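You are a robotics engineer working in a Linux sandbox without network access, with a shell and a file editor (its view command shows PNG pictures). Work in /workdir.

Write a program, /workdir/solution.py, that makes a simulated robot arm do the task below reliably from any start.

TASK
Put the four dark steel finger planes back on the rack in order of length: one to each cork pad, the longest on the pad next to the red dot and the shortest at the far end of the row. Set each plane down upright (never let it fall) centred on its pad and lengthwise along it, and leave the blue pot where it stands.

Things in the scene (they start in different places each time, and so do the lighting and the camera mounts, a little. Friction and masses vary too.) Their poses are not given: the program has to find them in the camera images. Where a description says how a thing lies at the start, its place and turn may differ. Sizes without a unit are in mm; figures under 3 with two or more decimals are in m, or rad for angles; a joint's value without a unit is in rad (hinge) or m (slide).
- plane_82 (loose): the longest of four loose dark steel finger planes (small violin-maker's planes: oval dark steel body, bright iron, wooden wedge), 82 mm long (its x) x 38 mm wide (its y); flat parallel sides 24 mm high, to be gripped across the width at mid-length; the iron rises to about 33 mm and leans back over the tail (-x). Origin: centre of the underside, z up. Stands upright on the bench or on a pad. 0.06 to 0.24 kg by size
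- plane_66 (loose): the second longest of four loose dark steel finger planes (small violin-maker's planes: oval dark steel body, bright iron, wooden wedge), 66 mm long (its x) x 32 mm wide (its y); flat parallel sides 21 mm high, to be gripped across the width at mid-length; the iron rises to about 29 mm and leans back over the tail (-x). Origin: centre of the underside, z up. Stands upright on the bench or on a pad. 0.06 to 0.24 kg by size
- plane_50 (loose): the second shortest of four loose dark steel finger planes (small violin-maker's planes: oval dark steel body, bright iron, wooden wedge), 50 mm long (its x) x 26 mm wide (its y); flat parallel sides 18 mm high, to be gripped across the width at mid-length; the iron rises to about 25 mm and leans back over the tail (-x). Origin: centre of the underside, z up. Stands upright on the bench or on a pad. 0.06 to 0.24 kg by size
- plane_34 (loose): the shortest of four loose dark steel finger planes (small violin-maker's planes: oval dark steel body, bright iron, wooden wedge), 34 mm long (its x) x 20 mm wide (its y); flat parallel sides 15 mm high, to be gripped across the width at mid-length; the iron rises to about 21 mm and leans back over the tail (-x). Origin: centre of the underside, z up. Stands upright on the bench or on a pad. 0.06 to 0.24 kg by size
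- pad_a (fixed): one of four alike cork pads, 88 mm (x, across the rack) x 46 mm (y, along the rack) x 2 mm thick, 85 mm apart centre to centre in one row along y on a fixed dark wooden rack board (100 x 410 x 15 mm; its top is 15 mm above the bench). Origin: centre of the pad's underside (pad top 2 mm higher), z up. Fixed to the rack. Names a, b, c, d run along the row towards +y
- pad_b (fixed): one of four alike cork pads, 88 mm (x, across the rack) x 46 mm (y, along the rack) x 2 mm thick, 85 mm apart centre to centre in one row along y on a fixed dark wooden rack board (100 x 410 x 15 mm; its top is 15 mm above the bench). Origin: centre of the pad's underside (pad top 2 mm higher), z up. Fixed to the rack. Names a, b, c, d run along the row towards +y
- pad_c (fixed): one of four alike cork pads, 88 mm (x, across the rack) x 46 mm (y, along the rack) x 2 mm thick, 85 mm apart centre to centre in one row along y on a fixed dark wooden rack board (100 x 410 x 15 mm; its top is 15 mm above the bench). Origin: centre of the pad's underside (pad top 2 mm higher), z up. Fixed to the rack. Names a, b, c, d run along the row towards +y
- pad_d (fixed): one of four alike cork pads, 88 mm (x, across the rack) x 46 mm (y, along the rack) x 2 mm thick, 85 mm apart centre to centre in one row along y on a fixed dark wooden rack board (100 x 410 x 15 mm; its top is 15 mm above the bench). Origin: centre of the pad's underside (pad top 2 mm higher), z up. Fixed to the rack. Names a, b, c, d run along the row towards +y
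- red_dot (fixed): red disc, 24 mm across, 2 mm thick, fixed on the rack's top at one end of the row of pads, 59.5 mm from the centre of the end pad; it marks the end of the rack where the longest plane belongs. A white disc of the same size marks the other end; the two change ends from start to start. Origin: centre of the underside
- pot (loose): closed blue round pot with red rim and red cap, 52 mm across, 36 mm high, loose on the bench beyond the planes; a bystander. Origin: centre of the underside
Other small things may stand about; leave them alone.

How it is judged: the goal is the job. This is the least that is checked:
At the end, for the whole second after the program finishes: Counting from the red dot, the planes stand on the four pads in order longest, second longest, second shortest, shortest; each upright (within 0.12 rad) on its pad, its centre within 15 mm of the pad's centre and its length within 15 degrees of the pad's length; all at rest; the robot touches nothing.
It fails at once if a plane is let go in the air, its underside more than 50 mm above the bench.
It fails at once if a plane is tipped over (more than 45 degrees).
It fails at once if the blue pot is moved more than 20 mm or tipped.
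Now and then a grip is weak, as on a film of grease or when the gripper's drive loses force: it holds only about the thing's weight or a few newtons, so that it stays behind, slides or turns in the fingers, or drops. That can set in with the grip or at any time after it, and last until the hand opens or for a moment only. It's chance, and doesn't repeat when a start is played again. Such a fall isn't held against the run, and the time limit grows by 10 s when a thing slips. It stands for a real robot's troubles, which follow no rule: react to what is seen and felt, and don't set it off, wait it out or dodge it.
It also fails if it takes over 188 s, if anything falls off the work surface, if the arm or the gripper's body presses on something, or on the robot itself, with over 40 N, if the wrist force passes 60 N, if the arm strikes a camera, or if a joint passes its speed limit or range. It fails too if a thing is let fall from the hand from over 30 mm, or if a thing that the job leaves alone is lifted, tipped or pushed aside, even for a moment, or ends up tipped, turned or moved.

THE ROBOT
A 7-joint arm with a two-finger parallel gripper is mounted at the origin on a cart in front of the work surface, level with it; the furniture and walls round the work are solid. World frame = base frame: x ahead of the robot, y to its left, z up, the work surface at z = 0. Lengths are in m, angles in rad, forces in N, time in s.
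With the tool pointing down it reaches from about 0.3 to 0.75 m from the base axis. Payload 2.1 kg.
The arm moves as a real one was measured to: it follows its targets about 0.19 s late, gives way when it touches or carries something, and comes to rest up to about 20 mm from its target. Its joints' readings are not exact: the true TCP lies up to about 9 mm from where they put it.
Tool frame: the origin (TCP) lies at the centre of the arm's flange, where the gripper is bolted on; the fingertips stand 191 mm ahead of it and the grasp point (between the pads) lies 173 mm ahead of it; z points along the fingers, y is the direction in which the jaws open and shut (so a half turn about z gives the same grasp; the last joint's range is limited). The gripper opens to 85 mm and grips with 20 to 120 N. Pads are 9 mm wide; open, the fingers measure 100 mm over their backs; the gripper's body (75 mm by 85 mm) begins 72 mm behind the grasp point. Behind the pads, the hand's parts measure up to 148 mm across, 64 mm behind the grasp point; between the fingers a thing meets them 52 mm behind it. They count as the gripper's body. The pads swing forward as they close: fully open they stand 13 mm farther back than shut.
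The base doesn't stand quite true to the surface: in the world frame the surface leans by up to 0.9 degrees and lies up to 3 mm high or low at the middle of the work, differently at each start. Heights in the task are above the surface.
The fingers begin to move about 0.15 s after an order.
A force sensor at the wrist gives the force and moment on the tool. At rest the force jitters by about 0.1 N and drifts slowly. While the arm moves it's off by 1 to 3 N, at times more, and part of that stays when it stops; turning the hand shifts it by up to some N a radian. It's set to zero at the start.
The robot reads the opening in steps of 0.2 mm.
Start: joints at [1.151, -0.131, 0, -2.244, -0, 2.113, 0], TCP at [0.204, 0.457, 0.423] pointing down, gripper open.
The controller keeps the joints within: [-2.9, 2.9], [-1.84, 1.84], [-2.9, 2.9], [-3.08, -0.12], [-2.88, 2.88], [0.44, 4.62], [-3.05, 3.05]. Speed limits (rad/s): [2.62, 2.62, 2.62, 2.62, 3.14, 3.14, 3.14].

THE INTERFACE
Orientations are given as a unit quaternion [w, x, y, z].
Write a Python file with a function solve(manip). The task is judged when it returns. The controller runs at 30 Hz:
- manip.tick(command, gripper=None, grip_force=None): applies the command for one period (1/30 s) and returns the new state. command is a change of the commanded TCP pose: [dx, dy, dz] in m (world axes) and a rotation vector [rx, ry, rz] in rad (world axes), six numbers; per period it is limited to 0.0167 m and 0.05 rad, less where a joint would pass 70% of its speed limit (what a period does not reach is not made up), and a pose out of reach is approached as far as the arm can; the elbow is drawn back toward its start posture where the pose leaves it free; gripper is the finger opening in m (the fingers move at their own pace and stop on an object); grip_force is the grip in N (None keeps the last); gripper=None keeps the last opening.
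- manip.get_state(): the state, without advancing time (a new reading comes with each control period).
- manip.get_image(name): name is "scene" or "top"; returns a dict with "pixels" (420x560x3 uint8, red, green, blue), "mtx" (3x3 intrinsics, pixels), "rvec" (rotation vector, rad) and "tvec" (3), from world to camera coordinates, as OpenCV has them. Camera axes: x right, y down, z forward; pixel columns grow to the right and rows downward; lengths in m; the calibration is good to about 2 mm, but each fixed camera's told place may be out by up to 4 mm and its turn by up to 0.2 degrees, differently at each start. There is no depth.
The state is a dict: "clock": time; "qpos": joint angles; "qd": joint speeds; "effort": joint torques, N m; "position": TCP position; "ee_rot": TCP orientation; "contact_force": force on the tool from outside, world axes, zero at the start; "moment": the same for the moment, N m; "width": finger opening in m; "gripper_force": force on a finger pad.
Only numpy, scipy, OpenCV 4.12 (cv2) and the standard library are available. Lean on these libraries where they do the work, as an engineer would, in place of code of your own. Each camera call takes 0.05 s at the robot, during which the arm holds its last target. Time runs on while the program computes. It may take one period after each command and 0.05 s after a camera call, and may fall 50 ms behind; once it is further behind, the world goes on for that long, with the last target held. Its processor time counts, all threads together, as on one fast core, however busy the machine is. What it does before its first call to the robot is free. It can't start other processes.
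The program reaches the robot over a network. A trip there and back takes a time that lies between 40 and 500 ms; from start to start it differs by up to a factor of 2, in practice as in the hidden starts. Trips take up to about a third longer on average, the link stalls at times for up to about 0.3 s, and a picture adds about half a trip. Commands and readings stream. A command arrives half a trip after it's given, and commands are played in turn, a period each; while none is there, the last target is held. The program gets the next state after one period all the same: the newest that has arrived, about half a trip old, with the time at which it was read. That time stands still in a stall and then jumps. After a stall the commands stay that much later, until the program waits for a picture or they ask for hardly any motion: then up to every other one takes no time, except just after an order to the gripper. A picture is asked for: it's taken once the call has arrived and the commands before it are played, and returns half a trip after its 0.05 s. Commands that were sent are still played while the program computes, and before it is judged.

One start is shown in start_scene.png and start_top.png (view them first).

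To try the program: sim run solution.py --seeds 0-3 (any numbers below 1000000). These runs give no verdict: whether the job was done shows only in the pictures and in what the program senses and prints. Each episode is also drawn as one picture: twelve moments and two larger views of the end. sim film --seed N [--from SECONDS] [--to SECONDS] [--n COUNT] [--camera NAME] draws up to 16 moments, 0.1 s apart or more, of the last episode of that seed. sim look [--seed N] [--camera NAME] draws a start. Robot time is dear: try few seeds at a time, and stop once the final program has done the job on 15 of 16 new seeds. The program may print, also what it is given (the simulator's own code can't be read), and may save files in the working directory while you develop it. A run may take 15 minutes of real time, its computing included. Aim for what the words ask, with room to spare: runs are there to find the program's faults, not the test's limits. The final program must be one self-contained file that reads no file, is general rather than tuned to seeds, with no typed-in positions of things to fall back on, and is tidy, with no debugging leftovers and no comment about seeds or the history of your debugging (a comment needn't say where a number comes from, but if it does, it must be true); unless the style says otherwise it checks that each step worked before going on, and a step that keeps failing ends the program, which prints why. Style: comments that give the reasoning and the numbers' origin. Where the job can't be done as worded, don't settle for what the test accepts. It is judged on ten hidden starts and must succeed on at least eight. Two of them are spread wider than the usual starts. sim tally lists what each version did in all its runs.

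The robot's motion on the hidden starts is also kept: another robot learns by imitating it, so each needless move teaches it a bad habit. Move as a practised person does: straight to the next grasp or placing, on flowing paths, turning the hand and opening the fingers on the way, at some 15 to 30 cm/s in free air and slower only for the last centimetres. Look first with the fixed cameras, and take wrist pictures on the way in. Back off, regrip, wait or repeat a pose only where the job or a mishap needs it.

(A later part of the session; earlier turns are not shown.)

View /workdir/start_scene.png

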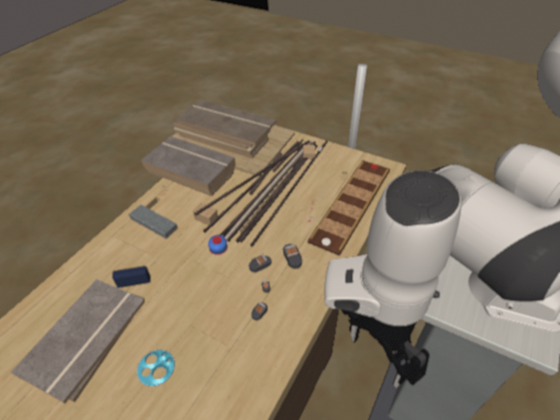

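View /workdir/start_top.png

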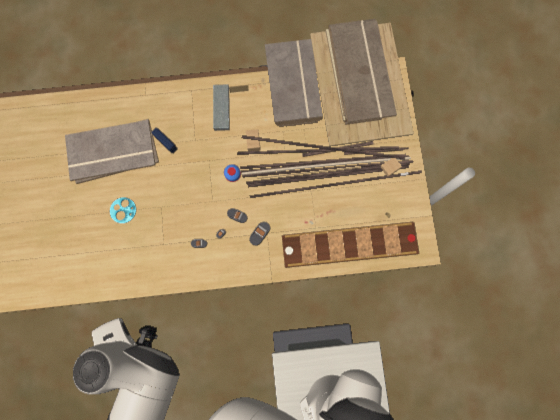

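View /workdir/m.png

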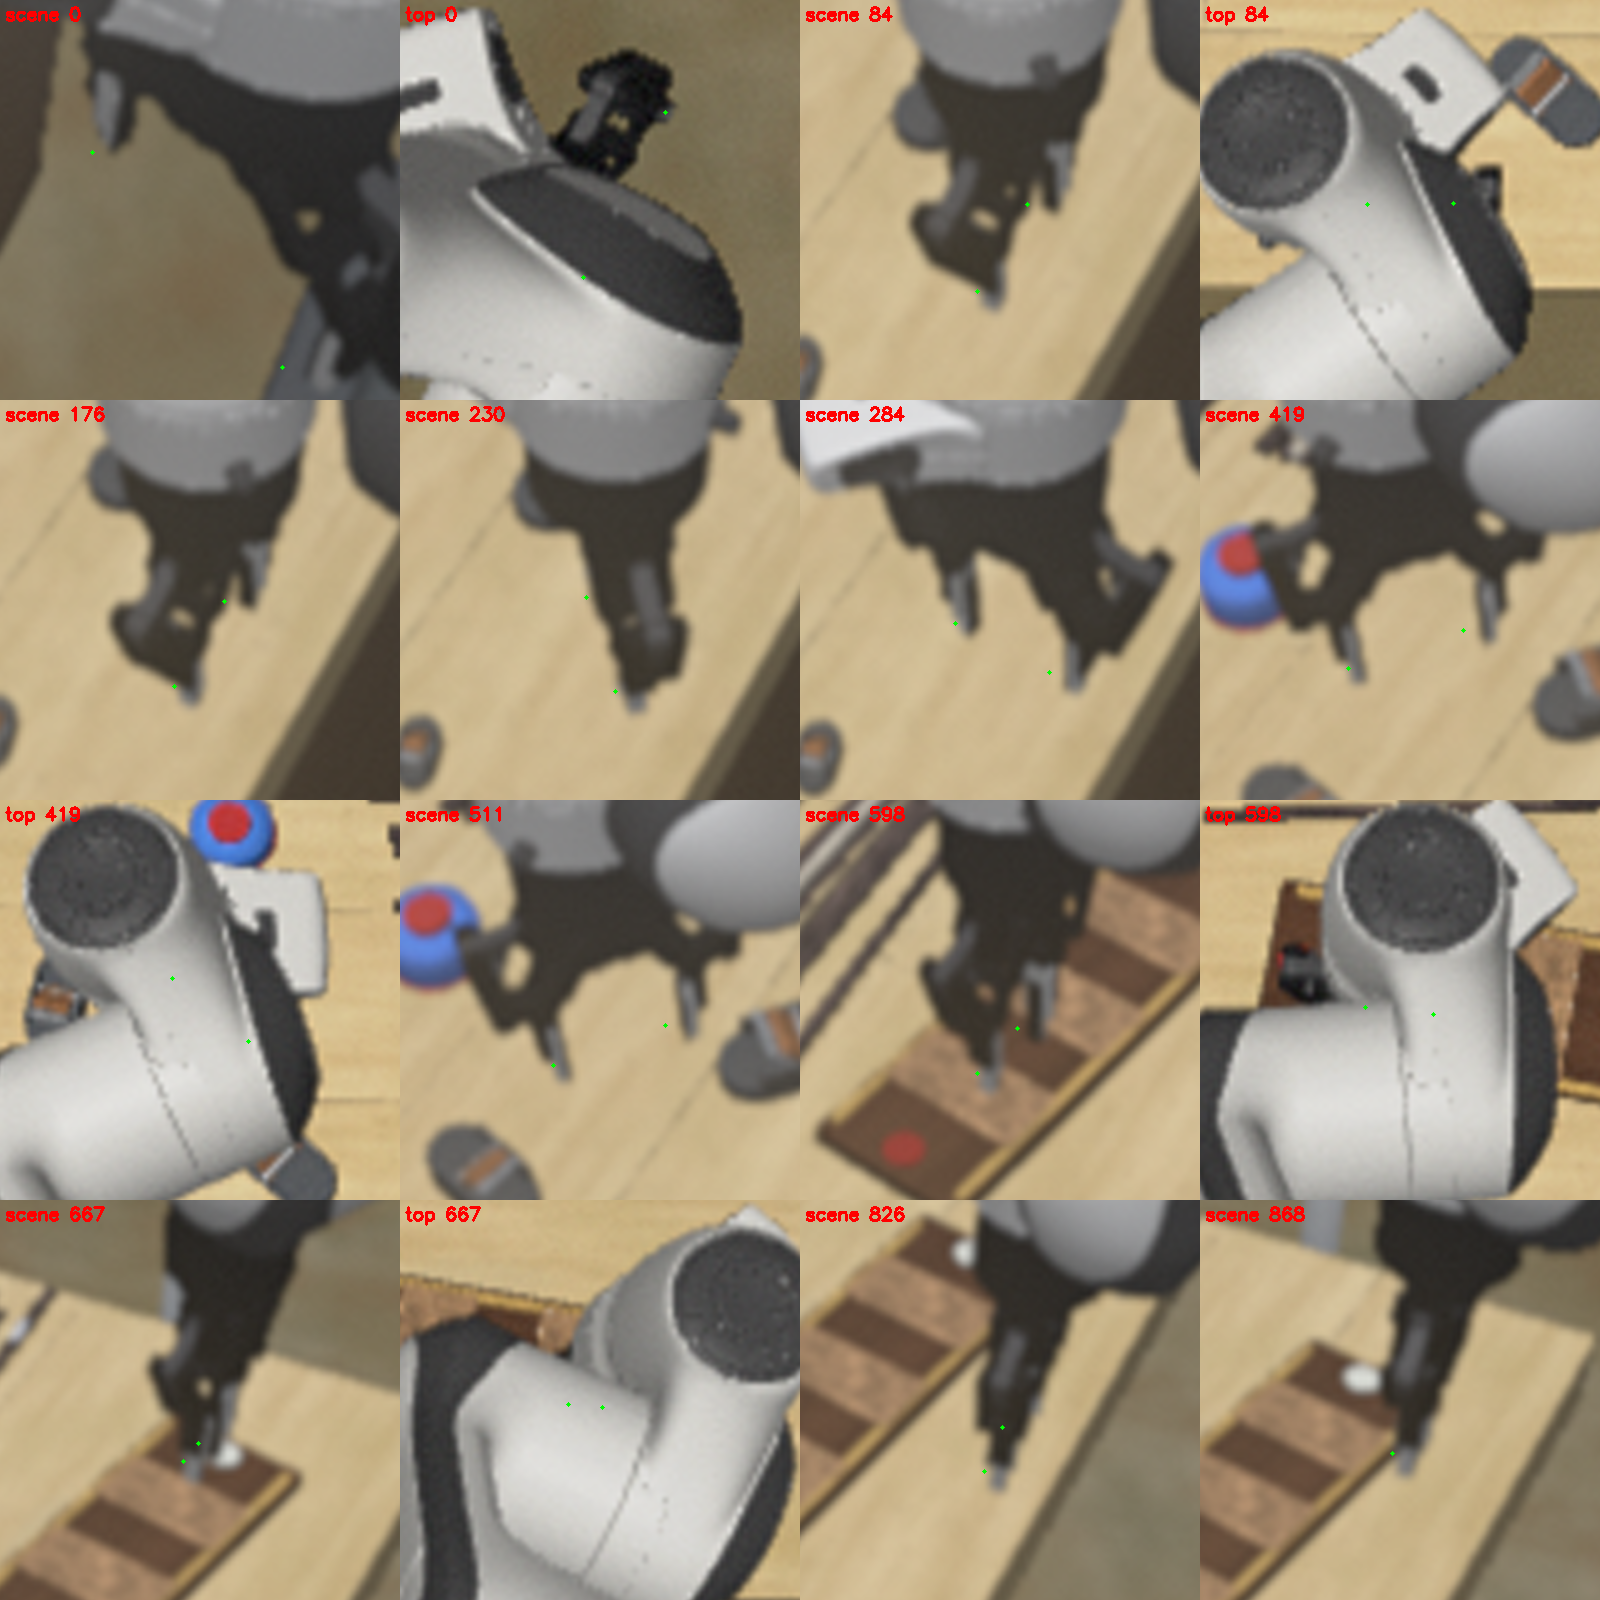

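```bash
cd /workdir; cat > kin.py <<'E'
import numpy as np
from scipy.spatial.transform import Rotation as Ro
DH=[(0,.333,0),(0,0,-np.pi/2),(0,.316,np.pi/2),(.0825,0,np.pi/2),(-.0825,.384,-np.pi/2),(0,0,np.pi/2),(.088,.107,np.pi/2)]
def fk(q):
    T=np.eye(4);Z=[];O=[]
    for (a,d,al),t in zip(DH,q):
        c,s,ca,sa=np.cos(t),np.sin(t),np.cos(al),np.sin(al)
        T=T@np.array([[c,-s,0,a],[s*ca,c*ca,-sa,-d*sa],[s*sa,c*sa,ca,d*ca],[0,0,0,1]])
        Z.append(T[:3,2]);O.append(T[:3,3])
    Z=np.array(Z);O=np.array(O)
    return T,np.vstack([np.cross(Z,T[:3,3]-O).T,Z.T])
E
cat > a2.py <<'E'
import pickle,numpy as np
from kin import *
np.set_printoptions(precision=3,suppress=True,linewidth=200)
log,pics=pickle.load(open('data/exp1.pkl','rb'))
s=log[0][2];T,J=fk(s['qpos']);print(T[:3,3],s['position'],Ro.from_matrix(T[:3,:3]).as_quat(scalar_first=True),s['ee_rot'])
print(fk([1.151,-0.131,0,-2.244,0,2.113,0])[0])
for i in range(0,len(log),16):
    print(i,log[i][2]['qpos'],log[i][2]['effort'])
print(np.diff([l[2]['clock'] for l in log[84:150]]))
try:
    import matplotlib;print('mpl')
except Exception as e:print(e)
E
python3 a2.py
```

```text
[0.204 0.457 0.421] [0.204 0.457 0.421] [ 0.001  0.839  0.544 -0.002] [ 0.001  0.839  0.544 -0.002]
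[[ 0.408  0.913  0.     0.204]
 [ 0.913 -0.408 -0.     0.457]
 [-0.     0.    -1.     0.423]
 [ 0.     0.     0.     1.   ]]
0 [ 1.151 -0.128 -0.    -2.245  0.     2.113 -0.   ] [ -0.098 -27.112  -0.226  23.446   0.68    2.483  -0.019]
16 [ 1.151 -0.128 -0.    -2.245  0.     2.113  0.   ] [ -0.564 -26.878  -0.657  23.171   0.708   2.535   0.137]
32 [ 1.126 -0.11  -0.039 -2.289 -0.     2.169  0.078] [ -2.186 -26.319  -1.001  22.334   0.437   2.976   0.504]
48 [ 0.986  0.049 -0.138 -2.369  0.002  2.406  0.37 ] [ -0.804 -30.613   0.199  20.82    1.218   3.019   0.489]
64 [ 0.891  0.212 -0.185 -2.353  0.059  2.549  0.555] [ -0.505 -34.484  -0.387  20.699   1.078   2.992   0.492]
80 [ 0.861  0.259 -0.179 -2.325  0.069  2.567  0.605] [ -1.66  -34.738  -0.026  19.811   0.776   2.886   0.535]
96 [ 0.828  0.259 -0.147 -2.324  0.069  2.567  0.61 ] [ -1.667 -34.751   0.272  19.75    0.191   2.942   0.547]
112 [ 0.808  0.274 -0.126 -2.324  0.069  2.583  0.611] [ -1.629 -34.914   0.357  19.369  -0.081   2.953   0.54 ]
128 [ 0.791  0.293 -0.109 -2.324  0.069  2.603  0.612] [ -1.632 -35.282   0.46   19.13   -0.293   2.959   0.53 ]
144 [ 0.775  0.315 -0.092 -2.324  0.069  2.626  0.614] [ -1.632 -35.614   0.561  18.866  -0.527   2.951   0.535]
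160 [ 0.762  0.329 -0.08  -2.324  0.065  2.64   0.616] [ -1.657 -34.432   0.672  18.121  -0.533   3.029   0.58 ]
176 [ 0.744  0.329 -0.063 -2.324  0.055  2.641  0.619] [ -1.645 -33.074   0.843  17.503  -0.553   3.136   0.624]
192 [ 0.743  0.329 -0.061 -2.324  0.054  2.641  0.619] [ -1.62  -33.262   0.961  17.56   -0.585   3.11    0.407]
208 [ 0.667  0.327  0.015 -2.314 -0.01   2.641  0.275] [ -1.917 -39.377   1.284  19.094  -0.458   1.6    -0.436]
224 [ 0.618  0.284  0.061 -2.312 -0.024  2.608 -0.073] [ -1.208 -37.248   1.811  18.997  -0.513   1.647  -0.519]
240 [ 0.617  0.284  0.061 -2.312 -0.024  2.607 -0.081] [ -0.527 -37.243   0.907  18.98   -0.202   1.624  -0.543]
256 [ 0.614  0.284  0.065 -2.312 -0.027  2.607 -0.314] [ -1.969 -37.193   1.847  18.991  -0.502   1.651  -0.509]
272 [ 0.567  0.284  0.109 -2.312 -0.046  2.604 -0.797] [ -1.436 -36.963   2.424  19.006  -0.553   1.718  -0.424]
288 [ 0.567  0.284  0.108 -2.312 -0.046  2.604 -0.838] [  0.217 -37.016   0.824  19.007   0.016   1.739  -0.54 ]
304 [ 0.575  0.284  0.098 -2.312 -0.046  2.604 -0.838] [  0.116 -37.243   0.54   19.119   0.859   1.746   0.423]
320 [ 0.633  0.28   0.039 -2.312 -0.024  2.6   -0.548] [  0.413 -38.042   0.307  19.623   1.022   1.692   0.511]
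336 [ 0.732  0.255 -0.056 -2.312  0.014  2.577  0.174] [  0.384 -37.393  -0.472  19.921   1.065   1.595   0.435]
352 [ 0.805  0.232 -0.128 -2.312  0.034  2.552  0.907] [  0.298 -36.783  -0.999  20.317   1.166   1.564   0.405]
368 [ 0.821  0.222 -0.144 -2.312  0.037  2.541  1.268] [ -0.091 -36.613  -0.913  20.488   1.188   1.585   0.485]
384 [ 0.805  0.225 -0.144 -2.297  0.037  2.534  1.293] [ -3.118 -33.394  -2.167  21.347   1.165   1.639  -0.57 ]
400 [ 0.647  0.423 -0.145 -2.04   0.064  2.476  1.149] [ -0.252 -42.071   0.045  21.267   1.235   1.535  -0.497]
416 [ 0.605  0.503 -0.13  -1.937  0.065  2.449  1.122] [ -2.022 -44.178  -0.749  21.943   0.751   1.589  -0.388]
432 [ 0.583  0.503 -0.107 -1.935  0.065  2.448  1.123] [ -1.773 -43.913  -0.129  21.804   0.077   1.647  -0.341]
448 [ 0.57   0.513 -0.093 -1.935  0.065  2.448  1.123] [ -1.72  -44.16    0.073  21.962  -0.329   2.28   -0.303]
464 [ 0.557  0.528 -0.08  -1.931  0.06   2.448  1.123] [ -1.735 -44.341   0.271  21.728  -0.353   2.822  -0.186]
480 [ 0.546  0.547 -0.069 -1.928  0.054  2.459  1.123] [ -1.731 -44.654   0.442  21.521  -0.357   2.973  -0.09 ]
496 [ 0.539  0.558 -0.061 -1.926  0.049  2.469  1.123] [ -1.762 -42.978   0.601  20.564  -0.355   2.986  -0.011]
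512 [ 0.528  0.558 -0.051 -1.926  0.042  2.469  1.123] [ -1.727 -41.733   0.807  19.968  -0.381   3.035   0.096]
528 [ 0.527  0.558 -0.046 -1.918  0.041  2.476  1.123] [ -2.391 -45.359   0.059  20.381  -0.379   1.999   0.174]
544 [ 0.523  0.487 -0.046 -1.904  0.035  2.407  1.123] [ -1.877 -44.1     0.69   20.465  -0.32    1.471   0.122]
560 [ 0.451  0.438 -0.041 -1.996  0.021  2.418  0.949] [ -2.826 -45.753   0.085  19.886  -0.323   2.966  -0.602]
576 [ 0.226  0.251 -0.041 -2.284  0.021  2.514  0.385] [  2.362 -37.02    3.023  19.852  -0.364   3.039  -0.371]
592 [ 0.168  0.2   -0.043 -2.359  0.021  2.539  0.206] [ -0.488 -35.497   0.64   18.687  -0.292   2.982  -0.497]
608 [ 0.167  0.197 -0.043 -2.362  0.021  2.539  0.2  ] [ -1.2   -35.446   0.748  18.482  -0.367   2.962  -0.524]
624 [ 0.128  0.188 -0.05  -2.377  0.021  2.545  0.151] [ -0.262 -35.146   0.703  18.577  -0.203   2.976  -0.505]
640 [-0.014  0.17  -0.127 -2.405  0.021  2.554 -0.072] [ -0.997 -34.067  -0.297  18.369   0.81    2.905  -0.554]
656 [-0.189  0.169 -0.184 -2.395  0.032  2.555 -0.312] [ -0.184 -32.12    0.558  20.161   1.05    2.573  -0.497]
672 [-0.231  0.17  -0.147 -2.392  0.032  2.555 -0.32 ] [ -1.65  -32.446   0.541  20.424   0.526   2.647  -0.428]
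688 [-0.235  0.17  -0.141 -2.392  0.032  2.555 -0.32 ] [ -1.346 -32.421   0.897  19.086   0.268   2.601  -0.516]
704 [-0.231  0.105 -0.069 -2.564  0.022  2.64  -0.355] [  0.033 -31.264   0.733  17.528  -0.552   3.11   -0.507]
720 [-0.213  0.011 -0.037 -2.701  0.014  2.69  -0.367] [ -0.384 -26.215   0.823  16.136  -0.58    3.005  -0.54 ]
736 [-0.213  0.011 -0.037 -2.701  0.014  2.691 -0.368] [ -0.546 -26.296   1.039  16.183  -0.568   3.023  -0.541]
752 [-0.213  0.011 -0.037 -2.712  0.014  2.708 -0.368] [ -0.715 -24.075   1.203  15.962  -0.525   3.051  -0.541]
768 [-0.213  0.034 -0.036 -2.716  0.014  2.738 -0.368] [ -0.92  -24.543   1.177  15.557  -0.481   3.056  -0.524]
784 [-0.213  0.063 -0.034 -2.716  0.014  2.766 -0.368] [ -1.077 -24.979   1.182  15.196  -0.448   3.055  -0.511]
800 [-0.213  0.095 -0.033 -2.716  0.014  2.799 -0.368] [ -1.223 -25.496   1.183  14.84   -0.418   3.054  -0.503]
816 [-0.213  0.099 -0.033 -2.717  0.014  2.805 -0.368] [ -1.314 -22.714   1.253  13.814  -0.421   3.388  -0.498]
832 [-0.213  0.099 -0.033 -2.718  0.014  2.807 -0.368] [ -1.395 -21.932   1.335  13.518  -0.439   3.499  -0.495]
848 [-0.22   0.074 -0.03  -2.714  0.012  2.78  -0.37 ] [ -0.925 -33.129   1.174  19.125  -0.448   1.839  -0.412]
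864 [-0.22  -0.18  -0.027 -2.694  0.012  2.528 -0.37 ] [ -1.232 -21.247   0.943  19.291  -0.321   1.847  -0.398]
[0.05  0.033 0.025 0.017 0.033 0.033 0.042 0.033 0.033 0.025 0.033 0.033 0.05  0.033 0.017 0.    0.033 0.033 0.092 0.033 0.033 0.033 0.033 0.017 0.033 0.033 0.05  0.033 0.025 0.033 0.033 0.025 0.033
 0.033 0.042 0.033 0.033 0.033 0.033 0.033 0.017 0.017 0.033 0.033 0.067 0.033 0.033 0.033 0.033 0.025 0.033 0.033 0.042 0.033 0.042 0.033 0.033 0.025 0.033 0.033 0.025 0.    0.025 0.033 0.033]
No module named 'matplotlib'
```

```bash
cd /workdir; cat > a3.py <<'E'
import pickle,numpy as np
from kin import *
np.set_printoptions(precision=1,suppress=True,linewidth=200)
log,pics=pickle.load(open('data/exp1.pkl','rb'))
q0=np.array([1.151,-0.131,0,-2.244,0,2.113,0])
Q=np.array([l[2]['qpos'] for l in log])
def simq(k,mode):
    q=q0.copy();T,_=fk(q);p=T[:3,3].copy();R=T[:3,:3].copy();pp=log[0][0];yy=1.151;out=[]
    for P,y,s in log:
        p=p+P-pp;R=Ro.from_rotvec([0,0,np.clip(y-yy,-.05,.05)]).as_matrix()@R;pp=P;yy=y
        for it in range(3):
            T,J=fk(q);e=np.r_[p-T[:3,3],Ro.from_matrix(R@T[:3,:3].T).as_rotvec()];Jp=np.linalg.pinv(J)
            d=(q0-q)*(np.ones(7) if mode==0 else np.eye(7)[2])
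            q=q+Jp@e+(it==0)*k*(np.eye(7)-Jp@J)@d
        out.append(q)
    return np.array(out)
for mode in (0,1):
  for k in (.01,.02,.03,.05,.1):
    C=simq(k,mode);print(mode,k,np.std(Q[14:,2]-C[:-14,2])*1e3)
E
python3 a3.py
```

```text
0 0.01 180.9852180643593
0 0.02 178.9167535537895
0 0.03 178.0308732289754
0 0.05 177.41979514004237
0 0.1 177.2373009898692
1 0.01 29.06471815500453
1 0.02 12.867495231574704
1 0.03 16.203425377439963
1 0.05 31.001392760647917
1 0.1 50.84215664139496
```

```bash
cd /workdir; cat >> a3.py <<'E'
from scipy.optimize import least_squares
clk=np.array([l[2]['clock'] for l in log])
# local send time: ticks, with pauses at pictures
cuts=[0]+sorted({k for n,im,s,k in pics if 0<k<len(log)})+[len(log)]
ts=np.zeros(len(log))
for a,b in zip(cuts,cuts[1:]):
    i=np.arange(a,b);ts[a:b]=np.percentile(clk[a:b]-i/30,80)+i/30
t=np.arange(0,38,1/120)
def model(c,x):
    dl,tau,b,g,w=x
    ci=np.interp(t-dl,np.repeat(ts,2)+np.tile([0,1/31],len(ts)),np.c_[np.r_[c[0],c[:-1]],c].ravel())
    q=c[0]+g;v=0;o=np.empty(len(t))
    for n,cc in enumerate(ci):
        e=cc+g-q;e=e-min(max(e,-b),b);v+=(e/tau-v)*min(1,1/120/w);q+=v/120;o[n]=q
    return np.interp(clk,t,o)
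for k in (.02,.0225,.025):
  C=simq(k,1);print(k)
  for j in range(7):
    r=least_squares(lambda x:(model(C[:,j],x)-Q[:,j]),[.3,.19,.005,0,.03],x_scale=[.1,.1,.01,.01,.05],loss='soft_l1',f_scale=.002,diff_step=None,max_nfev=25)
    print(j+1,r.x*1e3,np.median(abs(r.fun))*1e3,np.std(r.fun)*1e3)
E
sed -i 's/^for mode in (0,1)/for mode in ()/' a3.py; python3 a3.py
```

```text
0.02
1 [309.5 218.   -5.6  -5.4  71.5] 4.206529254802083 10.842816212289376
2 [308.3 212.8  18.1   6.2  93. ] 3.5732898294845716 14.606286064234272
3 [ 13.3 426.2 -10.8 -10.9 243.8] 5.032083461478926 10.691253147828284
4 [426.1 179.2  13.1  -2.3   7.3] 6.912367226287852 11.125887736648224
5 [-261.7  422.    22.7   -4.6  335.9] 4.6740888230962785 8.897679354900047
6 [321.7 140.2  28.7  10.5  91. ] 4.712997516211903 10.47155596550393
7 [388.3 111.1  23.3   3.7   8.2] 7.759503697055608 17.223444194317416
0.0225
1 [294.2 218.6   4.6   4.1  68.9] 4.150140784599188 9.54070628685562
2 [308.3 212.9  17.9   6.3  93.5] 3.6528781781277333 14.647854674029803
3 [155.  319.6   4.2  -4.  156.7] 5.103571198284804 8.721120570842135
4 [424.5 181.   13.1  -2.3   7.5] 6.917909228458363 11.126807823527393
5 [289.4 137.   13.9  -1.5   3.5] 3.457978399822716 7.181758194314443
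6 [315.2 145.1  28.8  10.4  93.7] 4.838258640680104 10.410099280308497
7 [371.7 124.6  24.4   1.8  20.3] 7.378269404199611 17.164511192178896
0.025
1 [271.7 241.9   7.4   8.5  92.9] 4.594382011816334 8.882811080281424
2 [311.7 210.1  17.8   6.3  92.9] 3.716386568465138 14.687395074313885
3 [230.  257.9   8.3  -7.4 145.2] 4.663261694262244 7.397888114049977
4 [425.6 179.9  13.   -2.3   0.1] 6.920742831374671 11.125090569878127
5 [ 92.2 307.4  16.4  -0.7 157.9] 3.6532890699856297 5.678837699457166
6 [315.2 145.1  28.8  10.3  93.8] 4.836751641662307 10.380249138016657
7 [313.3 179.7  25.7   0.4  59.1] 5.940668833726514 17.053920588392547
/workdir/a3.py:33: RuntimeWarning: overflow encountered in scalar add
  e=cc+g-q;e=e-min(max(e,-b),b);v+=(e/tau-v)*min(1,1/120/w);q+=v/120;o[n]=q
/workdir/a3.py:33: RuntimeWarning: overflow encountered in scalar subtract
  e=cc+g-q;e=e-min(max(e,-b),b);v+=(e/tau-v)*min(1,1/120/w);q+=v/120;o[n]=q
scipy/optimize/_lsq/least_squares.py:235: RuntimeWarning: overflow encountered in square
  z = (f / f_scale) ** 2
/workdir/a3.py:33: RuntimeWarning: overflow encountered in scalar multiply
  e=cc+g-q;e=e-min(max(e,-b),b);v+=(e/tau-v)*min(1,1/120/w);q+=v/120;o[n]=q
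```

```bash
cd /workdir; cat > pl.py <<'E'
import cv2,numpy as np
def plot(rows,fn='m.png',W=1800,H=200):
    out=[];cols=[(200,0,0),(0,0,220),(0,150,0),(0,0,0),(200,0,200)]
    for name,series,*lim in rows:
        im=np.full((H,W,3),255,np.uint8)
        x0=min(s[0].min() for s in series);x1=max(s[0].max() for s in series)
        y0,y1=lim[0] if lim else (min(s[1].min() for s in series),max(s[1].max() for s in series)+1e-9)
        for t in range(int(x0)+1,int(x1)+1):
            X=int((t-x0)/(x1-x0)*W);cv2.line(im,(X,0),(X,H),(225,)*3);cv2.putText(im,str(t),(X,H-3),0,.35,(0,0,0))
        Y=int(H-(0-y0)/(y1-y0)*H);cv2.line(im,(0,Y),(W,Y),(160,)*3)
        for (x,y),c in zip(series,cols):
            cv2.polylines(im,[np.c_[(x-x0)/(x1-x0)*W,np.clip(H-(y-y0)/(y1-y0)*H,-5,H+5)].astype(np.int32)],False,c,1,cv2.LINE_AA)
        cv2.putText(im,f'{name} [{y0:.3g},{y1:.3g}]',(5,15),0,.5,(0,0,0));im[-1]=0;out.append(im)
    cv2.imwrite(fn,np.vstack(out))
E
sed -i '/^for k in (.02,.0225/,$d' a3.py; cat a3.py > a4.py; cat >> a4.py <<'E'
from pl import plot
C=simq(.025,1);rows=[]
for j in range(7):
    m=model(C[:,j],[.30,.19,0,0,.03])
    rows.append((f'j{j+1}',[(clk,(Q[:,j]-m)*1e3),(clk,np.array([l[2]['qd'][j] for l in log])*200)],(-40,40)))
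plot(rows)
E
python3 a4.py
```

View /workdir/m.png

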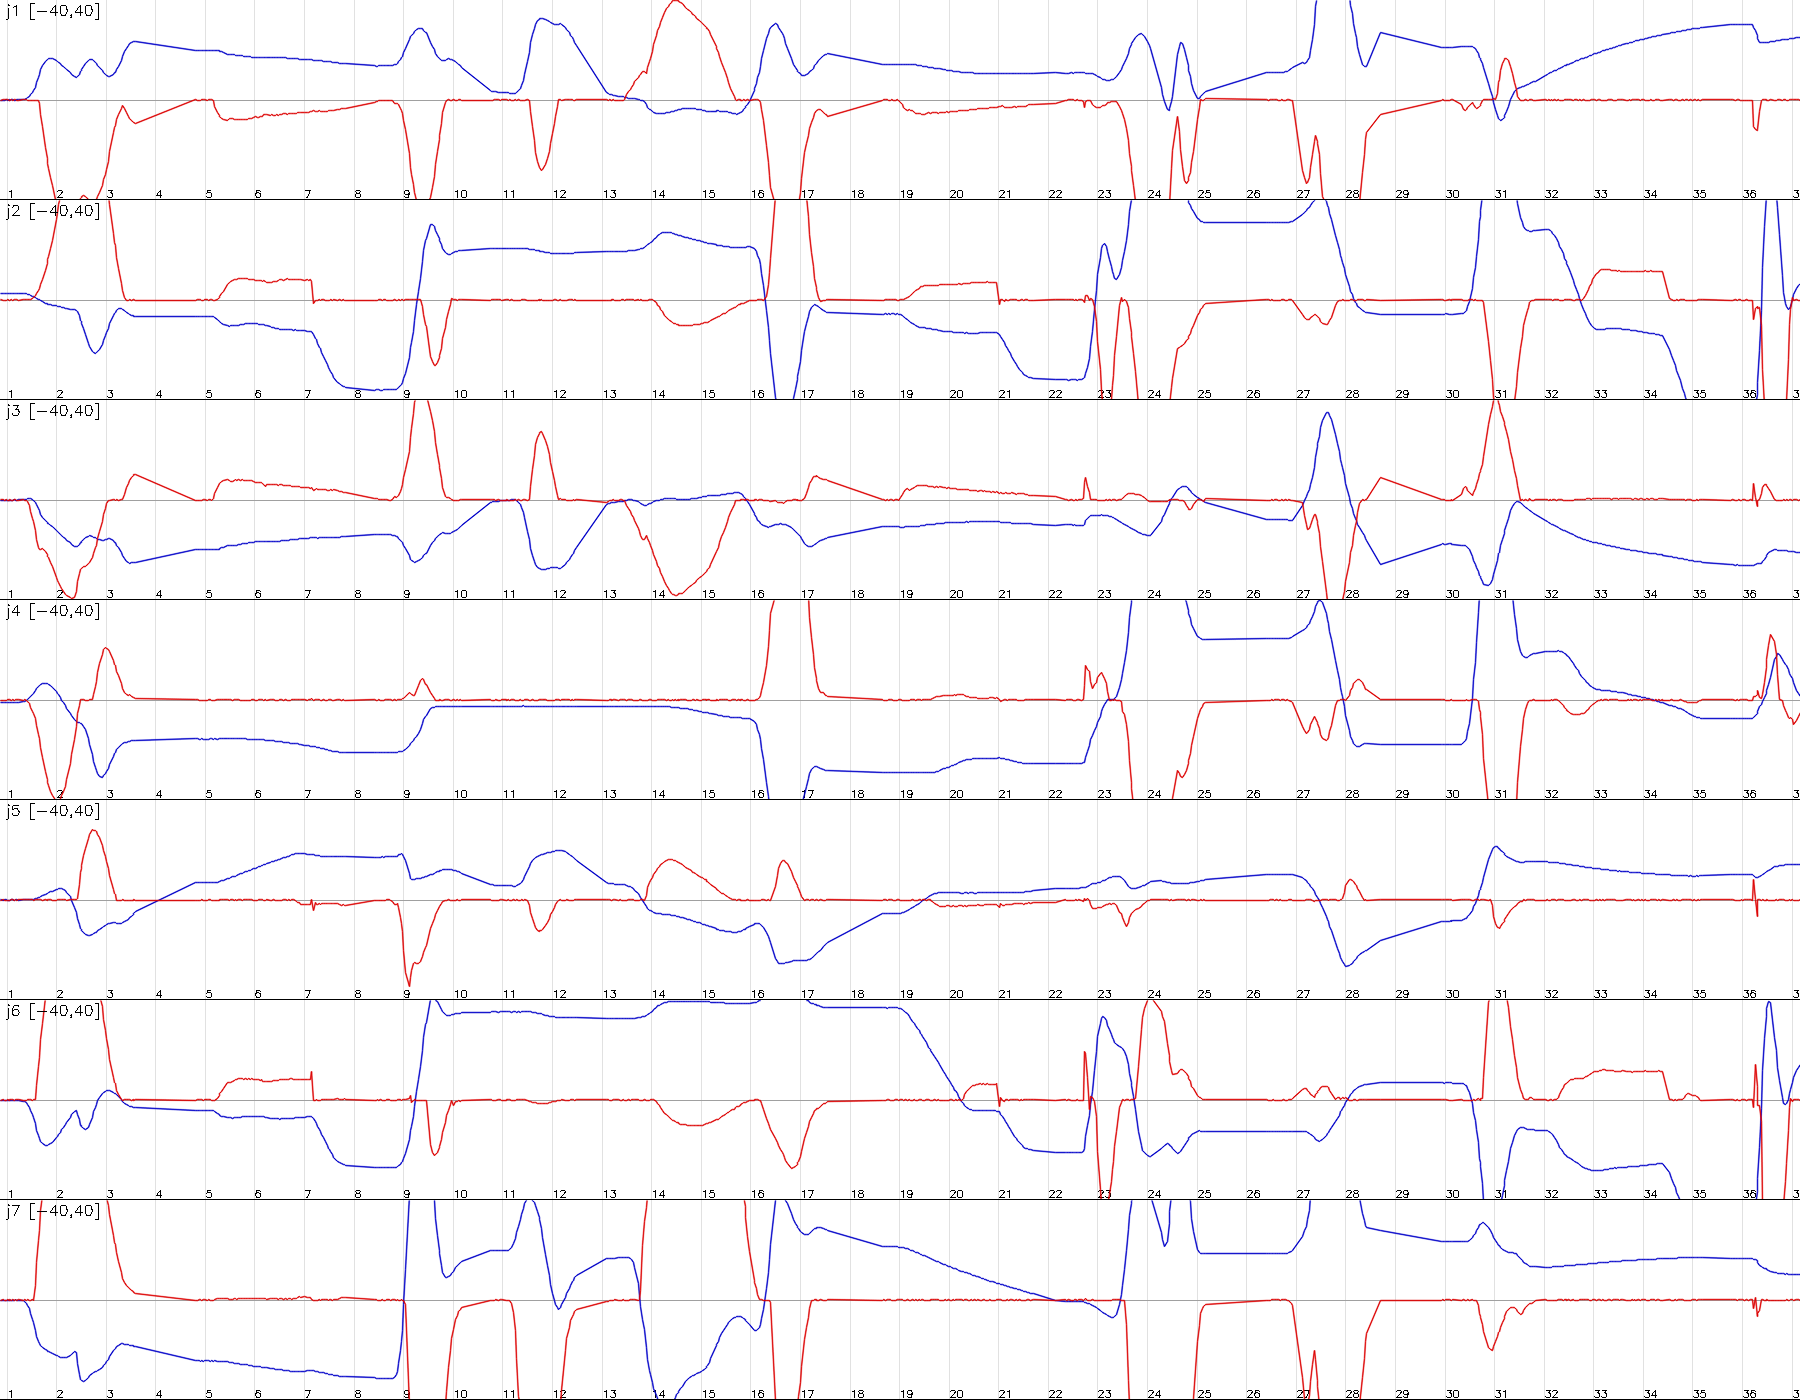

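```bash
cd /workdir; cat a3.py > a5.py; cat >> a5.py <<'E'
from pl import plot
np.set_printoptions(precision=3)
C=simq(.025,1)
QD=np.array([l[2]['qd'] for l in log]);EF=np.array([l[2]['effort'] for l in log])
Js=np.array([fk(q)[1] for q in Q])
# gravity regressors by potential energy of point masses
def frames(q):
    T=np.eye(4);o=[]
    for (a,d,al),t in zip(DH,q):
        c,s,ca,sa=np.cos(t),np.sin(t),np.cos(al),np.sin(al)
        T=T@np.array([[c,-s,0,a],[s*ca,c*ca,-sa,-d*sa],[s*sa,c*sa,ca,d*ca],[0,0,0,1]]);o.append(T[2])
    return np.concatenate(o[1:])
G=np.array([[(frames(q+1e-5*e)-frames(q))/1e-5 for e in np.eye(7)] for q in Q])
def lag(dl): return np.array([np.interp(clk-dl,ts,C[:,j]) for j in range(7)]).T
for dl in (.28,.31,.34,.37):
    E=lag(dl)-Q
    def blk(E):
        a=np.einsum('nij,nik,nk->nj',Js[:,:3],Js[:,:3],E);b=np.einsum('nij,nik,nk->nj',Js[:,3:],Js[:,3:],E)
        return np.concatenate([a[...,None],b[...,None],E[:,:,None]*np.eye(7)],2)
    A=np.concatenate([blk(E),blk(-QD),np.tile(np.eye(7),(len(Q),1,1)),G],2)
    ok=(clk<23.5)|(clk>32)&(clk<35.5)|(clk>26.4)&(clk<26.9)|(clk>29.8)&(clk<30.3)
    x=np.linalg.lstsq(A[ok].reshape(-1,A.shape[2]),EF[ok].ravel(),rcond=1e-7)[0]
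    print(dl,x[:9],x[9:18],x[18:25],np.std(A[ok]@x-EF[ok],0))
E=lag(.31)-Q
x=np.r_[400,15,40,30,50,25,35,25,10];xd=np.r_[37,2,4,6,5,5,3,2,1]
tau=blk(E)@x-blk(QD)@xd
plot([(f'j{j+1}',[(clk,tau[:,j]),(clk,QD[:,j]*10)],(-4,4)) for j in range(7)])
E
python3 a5.py
```

View /workdir/m.png

```text
0.28 [160.793   0.937  24.78   36.769  43.159   6.79   50.971  25.57    6.842] [29.366  0.511  4.494  8.38   5.522  2.657  5.92   4.487  0.996] [ -0.703  96.68    0.167 -93.647  -0.038 -79.865  -0.021] [0.507 0.628 0.322 0.364 0.302 0.21  0.332]
0.31 [203.379   2.949  29.717  37.969  45.973   9.75   55.25   26.207   8.015] [33.596  0.891  5.101  8.431  5.473  3.4    6.87   4.127  1.157] [ -0.643  77.711   0.085 -76.862   0.059 -66.891  -0.008] [0.491 0.52  0.314 0.307 0.28  0.166 0.299]
0.34 [254.031   6.044  34.332  38.048  48.247  13.64   59.414  26.472   9.113] [36.91   1.374  5.375  8.215  5.056  4.197  7.592  3.635  1.242] [ -0.594  54.353  -0.007 -55.99    0.182 -50.036   0.01 ] [0.474 0.409 0.308 0.244 0.25  0.123 0.25 ]
0.37 [305.441   9.644  38.064  37.443  49.342  18.062  62.386  26.47    9.85 ] [37.549  1.768  5.228  7.857  4.09   4.842  7.584  3.044  1.192] [ -0.563  28.094  -0.096 -32.353   0.294 -30.157   0.031] [0.462 0.318 0.304 0.197 0.215 0.088 0.192]
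```

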